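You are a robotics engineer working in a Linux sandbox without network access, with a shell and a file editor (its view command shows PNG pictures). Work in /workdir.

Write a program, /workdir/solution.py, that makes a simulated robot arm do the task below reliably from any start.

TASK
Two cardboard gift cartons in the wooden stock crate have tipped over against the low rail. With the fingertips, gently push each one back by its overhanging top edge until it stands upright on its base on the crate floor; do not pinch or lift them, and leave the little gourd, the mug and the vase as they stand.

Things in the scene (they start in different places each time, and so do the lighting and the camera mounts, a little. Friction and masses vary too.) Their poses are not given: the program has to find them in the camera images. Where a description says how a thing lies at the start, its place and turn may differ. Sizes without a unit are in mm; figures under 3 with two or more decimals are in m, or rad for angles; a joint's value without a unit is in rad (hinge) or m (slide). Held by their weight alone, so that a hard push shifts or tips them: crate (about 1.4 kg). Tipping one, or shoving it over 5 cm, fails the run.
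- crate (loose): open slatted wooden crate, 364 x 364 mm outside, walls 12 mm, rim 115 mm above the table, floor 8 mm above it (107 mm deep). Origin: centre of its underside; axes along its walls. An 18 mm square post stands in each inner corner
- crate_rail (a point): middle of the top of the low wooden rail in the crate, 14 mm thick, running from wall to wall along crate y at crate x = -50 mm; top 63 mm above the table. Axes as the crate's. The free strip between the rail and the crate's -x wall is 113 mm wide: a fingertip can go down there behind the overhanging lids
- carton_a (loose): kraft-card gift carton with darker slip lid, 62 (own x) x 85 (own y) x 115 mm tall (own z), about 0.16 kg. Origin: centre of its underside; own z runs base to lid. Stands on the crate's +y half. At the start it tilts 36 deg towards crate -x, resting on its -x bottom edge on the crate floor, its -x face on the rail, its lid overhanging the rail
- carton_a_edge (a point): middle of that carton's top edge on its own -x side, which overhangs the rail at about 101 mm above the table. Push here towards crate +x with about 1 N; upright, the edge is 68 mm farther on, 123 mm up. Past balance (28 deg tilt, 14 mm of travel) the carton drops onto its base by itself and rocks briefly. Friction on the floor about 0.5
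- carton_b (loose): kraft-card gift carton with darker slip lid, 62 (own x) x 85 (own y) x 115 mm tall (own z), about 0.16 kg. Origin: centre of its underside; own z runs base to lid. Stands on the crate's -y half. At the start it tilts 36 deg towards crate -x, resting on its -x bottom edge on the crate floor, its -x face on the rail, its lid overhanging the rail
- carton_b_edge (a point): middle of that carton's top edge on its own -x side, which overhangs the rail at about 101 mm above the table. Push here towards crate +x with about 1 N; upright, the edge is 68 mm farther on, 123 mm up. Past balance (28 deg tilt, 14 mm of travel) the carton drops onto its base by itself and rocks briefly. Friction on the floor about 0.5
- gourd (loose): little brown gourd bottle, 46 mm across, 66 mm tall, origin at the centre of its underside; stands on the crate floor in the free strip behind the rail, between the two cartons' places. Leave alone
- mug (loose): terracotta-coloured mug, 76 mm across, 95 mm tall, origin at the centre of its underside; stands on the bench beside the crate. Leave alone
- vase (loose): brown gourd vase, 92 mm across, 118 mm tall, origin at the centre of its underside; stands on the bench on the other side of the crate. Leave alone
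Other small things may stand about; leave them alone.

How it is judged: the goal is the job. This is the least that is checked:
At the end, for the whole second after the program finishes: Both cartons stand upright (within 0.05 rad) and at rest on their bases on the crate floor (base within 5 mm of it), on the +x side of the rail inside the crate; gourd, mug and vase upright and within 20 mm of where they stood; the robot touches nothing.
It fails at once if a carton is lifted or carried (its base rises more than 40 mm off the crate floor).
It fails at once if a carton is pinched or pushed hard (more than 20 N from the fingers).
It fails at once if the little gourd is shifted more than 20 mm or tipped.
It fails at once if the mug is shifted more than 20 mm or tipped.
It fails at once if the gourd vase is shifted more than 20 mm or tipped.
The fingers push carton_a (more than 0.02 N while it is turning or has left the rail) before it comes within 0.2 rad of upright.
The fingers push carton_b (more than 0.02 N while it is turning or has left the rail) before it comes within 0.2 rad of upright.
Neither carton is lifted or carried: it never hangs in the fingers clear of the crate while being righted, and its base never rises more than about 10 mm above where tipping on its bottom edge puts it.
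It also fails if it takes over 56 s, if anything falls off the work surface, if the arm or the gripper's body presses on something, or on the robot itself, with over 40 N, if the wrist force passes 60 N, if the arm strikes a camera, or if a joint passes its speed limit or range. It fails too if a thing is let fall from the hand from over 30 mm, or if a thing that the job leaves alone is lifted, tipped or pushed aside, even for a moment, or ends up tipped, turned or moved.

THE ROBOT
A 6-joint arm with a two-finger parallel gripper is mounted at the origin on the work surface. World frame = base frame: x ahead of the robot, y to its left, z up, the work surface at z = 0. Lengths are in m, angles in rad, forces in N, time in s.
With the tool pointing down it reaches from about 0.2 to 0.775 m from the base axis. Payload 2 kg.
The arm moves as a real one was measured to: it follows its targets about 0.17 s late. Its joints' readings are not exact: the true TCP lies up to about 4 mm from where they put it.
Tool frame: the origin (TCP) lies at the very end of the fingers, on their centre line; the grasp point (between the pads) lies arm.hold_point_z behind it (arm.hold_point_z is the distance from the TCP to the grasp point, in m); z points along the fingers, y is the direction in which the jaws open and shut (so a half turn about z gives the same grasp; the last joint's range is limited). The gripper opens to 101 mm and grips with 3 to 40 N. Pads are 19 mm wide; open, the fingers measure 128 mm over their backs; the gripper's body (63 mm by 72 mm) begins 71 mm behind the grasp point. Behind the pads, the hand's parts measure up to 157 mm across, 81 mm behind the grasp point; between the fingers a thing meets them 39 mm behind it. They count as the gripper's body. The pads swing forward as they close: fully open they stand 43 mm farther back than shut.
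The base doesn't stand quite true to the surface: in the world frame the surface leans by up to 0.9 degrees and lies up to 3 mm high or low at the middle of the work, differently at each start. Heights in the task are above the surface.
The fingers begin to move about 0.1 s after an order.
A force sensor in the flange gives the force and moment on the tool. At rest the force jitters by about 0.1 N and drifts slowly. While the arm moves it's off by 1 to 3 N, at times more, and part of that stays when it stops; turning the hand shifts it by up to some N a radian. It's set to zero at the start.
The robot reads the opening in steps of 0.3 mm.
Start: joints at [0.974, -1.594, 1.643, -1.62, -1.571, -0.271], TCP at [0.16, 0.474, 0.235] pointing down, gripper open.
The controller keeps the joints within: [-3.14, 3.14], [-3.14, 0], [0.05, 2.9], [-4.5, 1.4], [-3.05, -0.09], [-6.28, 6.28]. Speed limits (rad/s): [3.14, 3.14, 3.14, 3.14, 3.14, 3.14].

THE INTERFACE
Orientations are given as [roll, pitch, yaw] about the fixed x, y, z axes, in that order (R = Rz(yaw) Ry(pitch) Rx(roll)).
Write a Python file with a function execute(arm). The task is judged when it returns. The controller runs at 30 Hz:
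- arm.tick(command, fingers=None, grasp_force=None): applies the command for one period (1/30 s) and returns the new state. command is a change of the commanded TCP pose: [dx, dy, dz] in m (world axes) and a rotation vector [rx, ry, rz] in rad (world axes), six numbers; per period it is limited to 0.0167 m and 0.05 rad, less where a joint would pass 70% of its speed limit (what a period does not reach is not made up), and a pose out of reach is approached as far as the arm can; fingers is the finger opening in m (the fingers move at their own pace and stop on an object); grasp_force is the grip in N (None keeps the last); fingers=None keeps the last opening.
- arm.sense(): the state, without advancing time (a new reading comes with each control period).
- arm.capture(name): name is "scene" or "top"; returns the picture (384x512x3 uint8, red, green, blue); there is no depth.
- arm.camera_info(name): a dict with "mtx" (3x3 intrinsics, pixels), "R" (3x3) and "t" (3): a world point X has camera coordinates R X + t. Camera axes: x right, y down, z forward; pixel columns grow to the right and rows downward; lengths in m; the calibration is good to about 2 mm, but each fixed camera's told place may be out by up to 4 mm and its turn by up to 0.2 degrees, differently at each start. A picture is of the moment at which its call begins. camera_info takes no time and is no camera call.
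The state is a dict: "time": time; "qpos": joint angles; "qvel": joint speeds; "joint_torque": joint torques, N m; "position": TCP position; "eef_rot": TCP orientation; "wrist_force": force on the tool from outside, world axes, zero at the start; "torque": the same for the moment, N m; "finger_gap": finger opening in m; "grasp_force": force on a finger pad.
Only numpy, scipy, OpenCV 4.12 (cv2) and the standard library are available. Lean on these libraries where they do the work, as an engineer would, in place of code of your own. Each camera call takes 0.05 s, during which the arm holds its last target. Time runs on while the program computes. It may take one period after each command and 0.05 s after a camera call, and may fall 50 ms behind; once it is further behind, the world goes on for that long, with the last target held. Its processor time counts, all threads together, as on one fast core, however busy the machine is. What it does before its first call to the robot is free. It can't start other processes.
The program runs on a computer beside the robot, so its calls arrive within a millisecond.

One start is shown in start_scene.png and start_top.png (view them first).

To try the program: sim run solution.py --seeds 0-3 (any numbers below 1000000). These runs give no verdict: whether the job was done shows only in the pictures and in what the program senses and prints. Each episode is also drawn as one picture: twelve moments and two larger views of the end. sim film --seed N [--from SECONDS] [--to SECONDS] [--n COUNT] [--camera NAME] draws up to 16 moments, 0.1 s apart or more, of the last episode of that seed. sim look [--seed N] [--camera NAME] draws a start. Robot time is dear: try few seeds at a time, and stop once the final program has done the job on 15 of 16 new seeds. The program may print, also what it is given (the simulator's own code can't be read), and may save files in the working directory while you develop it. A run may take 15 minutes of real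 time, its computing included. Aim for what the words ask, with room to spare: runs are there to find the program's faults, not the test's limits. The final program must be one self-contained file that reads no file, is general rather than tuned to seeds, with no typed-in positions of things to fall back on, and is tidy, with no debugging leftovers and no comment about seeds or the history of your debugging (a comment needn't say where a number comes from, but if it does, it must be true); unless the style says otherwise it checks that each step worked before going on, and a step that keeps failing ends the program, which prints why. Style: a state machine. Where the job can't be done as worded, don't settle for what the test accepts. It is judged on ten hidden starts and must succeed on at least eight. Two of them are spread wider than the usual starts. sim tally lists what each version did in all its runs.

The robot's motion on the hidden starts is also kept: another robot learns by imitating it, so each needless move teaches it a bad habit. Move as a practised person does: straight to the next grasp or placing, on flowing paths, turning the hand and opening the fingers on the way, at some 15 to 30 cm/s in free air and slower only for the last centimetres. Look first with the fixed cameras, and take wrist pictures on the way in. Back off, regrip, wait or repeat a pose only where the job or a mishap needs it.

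View /workdir/start_scene.png

View /workdir/start_top.png

```bash
cd /workdir; ls -la; sim --help; sim run --help; sim look --help; sim film --help; python3 -V; nproc
```

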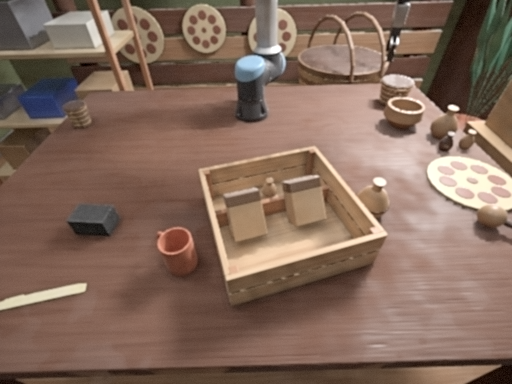

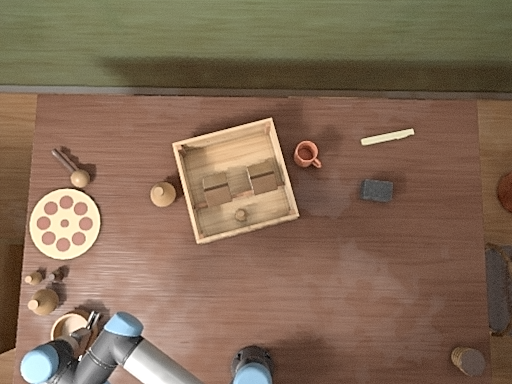

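```text
total 568
drwxr-xr-x  3 agent agent   4096 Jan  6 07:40 .
drwxr-xr-x 23 root  root    4096 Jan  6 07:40 ..
drwxr-xr-x  2 agent agent   4096 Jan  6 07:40 pics
-rw-r--r--  1 agent agent 267710 Jan  1  1970 start_scene.png
-rw-r--r--  1 agent agent 297538 Jan  1  1970 start_top.png
usage: sim [-h] {run,look,film,tally} ...

positional arguments:
  {run,look,film,tally}

options:
  -h, --help            show this help message and exit
usage: sim run [-h] [--seeds SEEDS] [--film] program

positional arguments:
  program

options:
  -h, --help     show this help message and exit
  --seeds SEEDS
  --film
usage: sim look [-h] [--seed SEED] [--camera CAMERA]

options:
  -h, --help       show this help message and exit
  --seed SEED
  --camera CAMERA
usage: sim film [-h] [--seed SEED] [--from START] [--to STOP] [--n N]
                [--camera CAMERA]

options:
  -h, --help       show this help message and exit
  --seed SEED
  --from START
  --to STOP
  --n N
  --camera CAMERA
Python 3.13.15
4
```

```bash
cd /workdir; mkdir -p data; cat > grab.py <<'E'
import numpy as np, pickle, os, time
def execute(arm):
    d={}
    for n in ("scene","top"):
        d[n]=arm.capture(n); d[n+"_info"]=arm.camera_info(n)
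    d["state"]=arm.sense(); d["hold"]=arm.hold_point_z
    print(d["state"],d["hold"],d["scene_info"],d["top_info"],[a for a in dir(arm) if a[0]!='_'])
    k=len([f for f in os.listdir("data") if f.endswith("pkl")])
    pickle.dump(d,open(f"data/{time.time():.3f}.pkl","wb"))
E
sim run grab.py --seeds 0-1; ls data pics; sim look --seed 2; ls pics
```

```text
seed 0: ran (1.4 s)
  peaks (forces smoothed over 0.04 s; joint_speed as a share of its limit): {'wrist_N': 0.02, 'joint_speed': 0.0}
  printed:
    {'time': 0.1, 'qpos': array([ 0.973704, -1.5939  ,  1.6434  , -1.6203  , -1.5708  , -0.271296]), 'qvel': array([ 5.94444881e-04, -3.53412009e-04, -1.04013551e-06,  1.43537306e-04,
           -4.23760857e-04,  1.43035196e-03]), 'joint_torque': array([-4.10794197e-02, -2.17180216e+01, -2.25141131e+01, -2.39145443e+00,
           -1.05539110e-02,  9.99368216e-03]), 'position': array([0.16001928, 0.47369523, 0.23499387]), 'eef_rot': array([ 3.14158813e+00, -2.55450898e-06,  1.24500000e+00]), 'wrist_force': array([-0.01814409, -0.17628981,  0.08675401]), 'torque': array([-0.00269489,  0.0050586 , -0.00893146]), 'grasp_force': 0.0, 'finger_gap': 0.100838} 0.015 {'mtx': array([[276.88318968,   0.        , 254.88822126],
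           [  0.        , 276.88318968, 194.21687524],
           [  0.        ,   0.        ,   1.        ]]), 'R': array([[-1.37626549e-02,  9.99804250e-01,  1.42144507e-02],
           [ 6.64697248e-01,  1.97679488e-02, -7.46851255e-01],
           [-7.46986049e-01, -8.30349793e-04, -6.64839193e-01]]), 't': array([ 0.01239335, -0.32937216,  1.27585649])} {'mtx': array([[429.04355761,   0.        , 253.18400419],
           [  0.        , 429.04355761, 193.90304799],
           [  0.        ,   0.        ,   1.        ]]), 'R': array([[ 0.01244022, -0.99989392, -0.00757597],
           [-0.99129459, -0.01133936, -0.13117338],
           [ 0.13107355,  0.00914185, -0.99133049]]), 't': array([-0.00771381,  0.59844442,  1.53864901])} ['PlanningError', 'camera_info', 'capture', 'hold_point_z', 'sense', 'tick']
seed 1: ran (1.4 s)
  peaks (forces smoothed over 0.04 s; joint_speed as a share of its limit): {'wrist_N': 0.02, 'joint_speed': 0.0}
  printed:
    {'time': 0.1, 'qpos': array([ 0.973704, -1.5939  ,  1.6434  , -1.6203  , -1.5708  , -0.271308]), 'qvel': array([ 3.81248862e-04,  1.23859513e-04, -2.62431843e-04,  5.36107639e-04,
           -6.61493622e-05, -1.06620503e-04]), 'joint_torque': array([-3.41585501e-01, -2.11003571e+01, -2.25576777e+01, -2.41251195e+00,
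            7.50855116e-03,  1.43141275e-02]), 'position': array([0.16001928, 0.47369523, 0.23499387]), 'eef_rot': array([ 3.14158813e+00, -2.55445470e-06,  1.24501200e+00]), 'wrist_force': array([ 0.27666011, -0.03498605,  0.08520555]), 'torque': array([ 0.0115964 ,  0.01405185, -0.00670962]), 'grasp_force': 0.0, 'finger_gap': 0.100838} 0.015 {'mtx': array([[276.88318968,   0.        , 254.88822126],
           [  0.        , 276.88318968, 194.21687524],
           [  0.        ,   0.        ,   1.        ]]), 'R': array([[-0.0343034 ,  0.99929331, -0.01536761],
           [ 0.68811414,  0.01246434, -0.7254954 ],
           [-0.72479115, -0.03546163, -0.68805542]]), 't': array([ 0.02817714, -0.36881089,  1.25272148])} {'mtx': array([[429.04355761,   0.        , 253.18400419],
           [  0.        , 429.04355761, 193.90304799],
           [  0.        ,   0.        ,   1.        ]]), 'R': array([[ 0.01440754, -0.99967645,  0.0209621 ],
           [-0.99234929, -0.01686652, -0.12230453],
           [ 0.12261851, -0.01903961, -0.99227123]]), 't': array([-0.01959686,  0.60401377,  1.52433858])} ['PlanningError', 'camera_info', 'capture', 'hold_point_z', 'sense', 'tick']
2 run
data:
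1799221280.780.pkl
1799221280.851.pkl

pics:
picture: /workdir/pics/look_1.png
look_1.png
```

View /workdir/pics/look_1.png

```bash
cd /workdir; sed -i '/print(d/d' grab.py; sim run grab.py --seeds 2-11 | tail -3; cat > mont.py <<'E'
import pickle,glob,cv2,numpy as np
D=[pickle.load(open(f,'rb')) for f in sorted(glob.glob('data/*.pkl'))]
for n in('top','scene'):
    ims=[d[n][:,:,::-1] for d in D[:12]]
    cv2.imwrite(f'm_{n}.png',np.vstack([np.hstack(ims[i:i+4]) for i in range(0,12,4)]))
E
python3 mont.py
```

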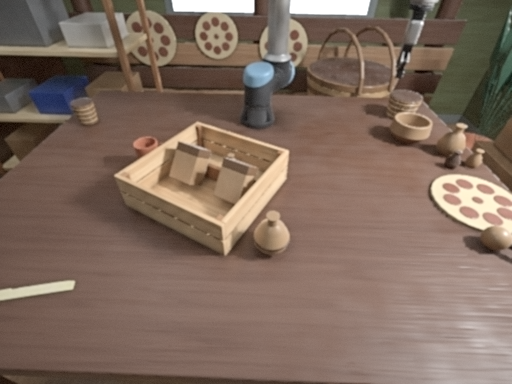

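```text
seed 11: ran (1.4 s)
  peaks (forces smoothed over 0.04 s; joint_speed as a share of its limit): {'wrist_N': 0.02, 'joint_speed': 0.0}
10 run
```

View /workdir/m_top.png

View /workdir/m_scene.png

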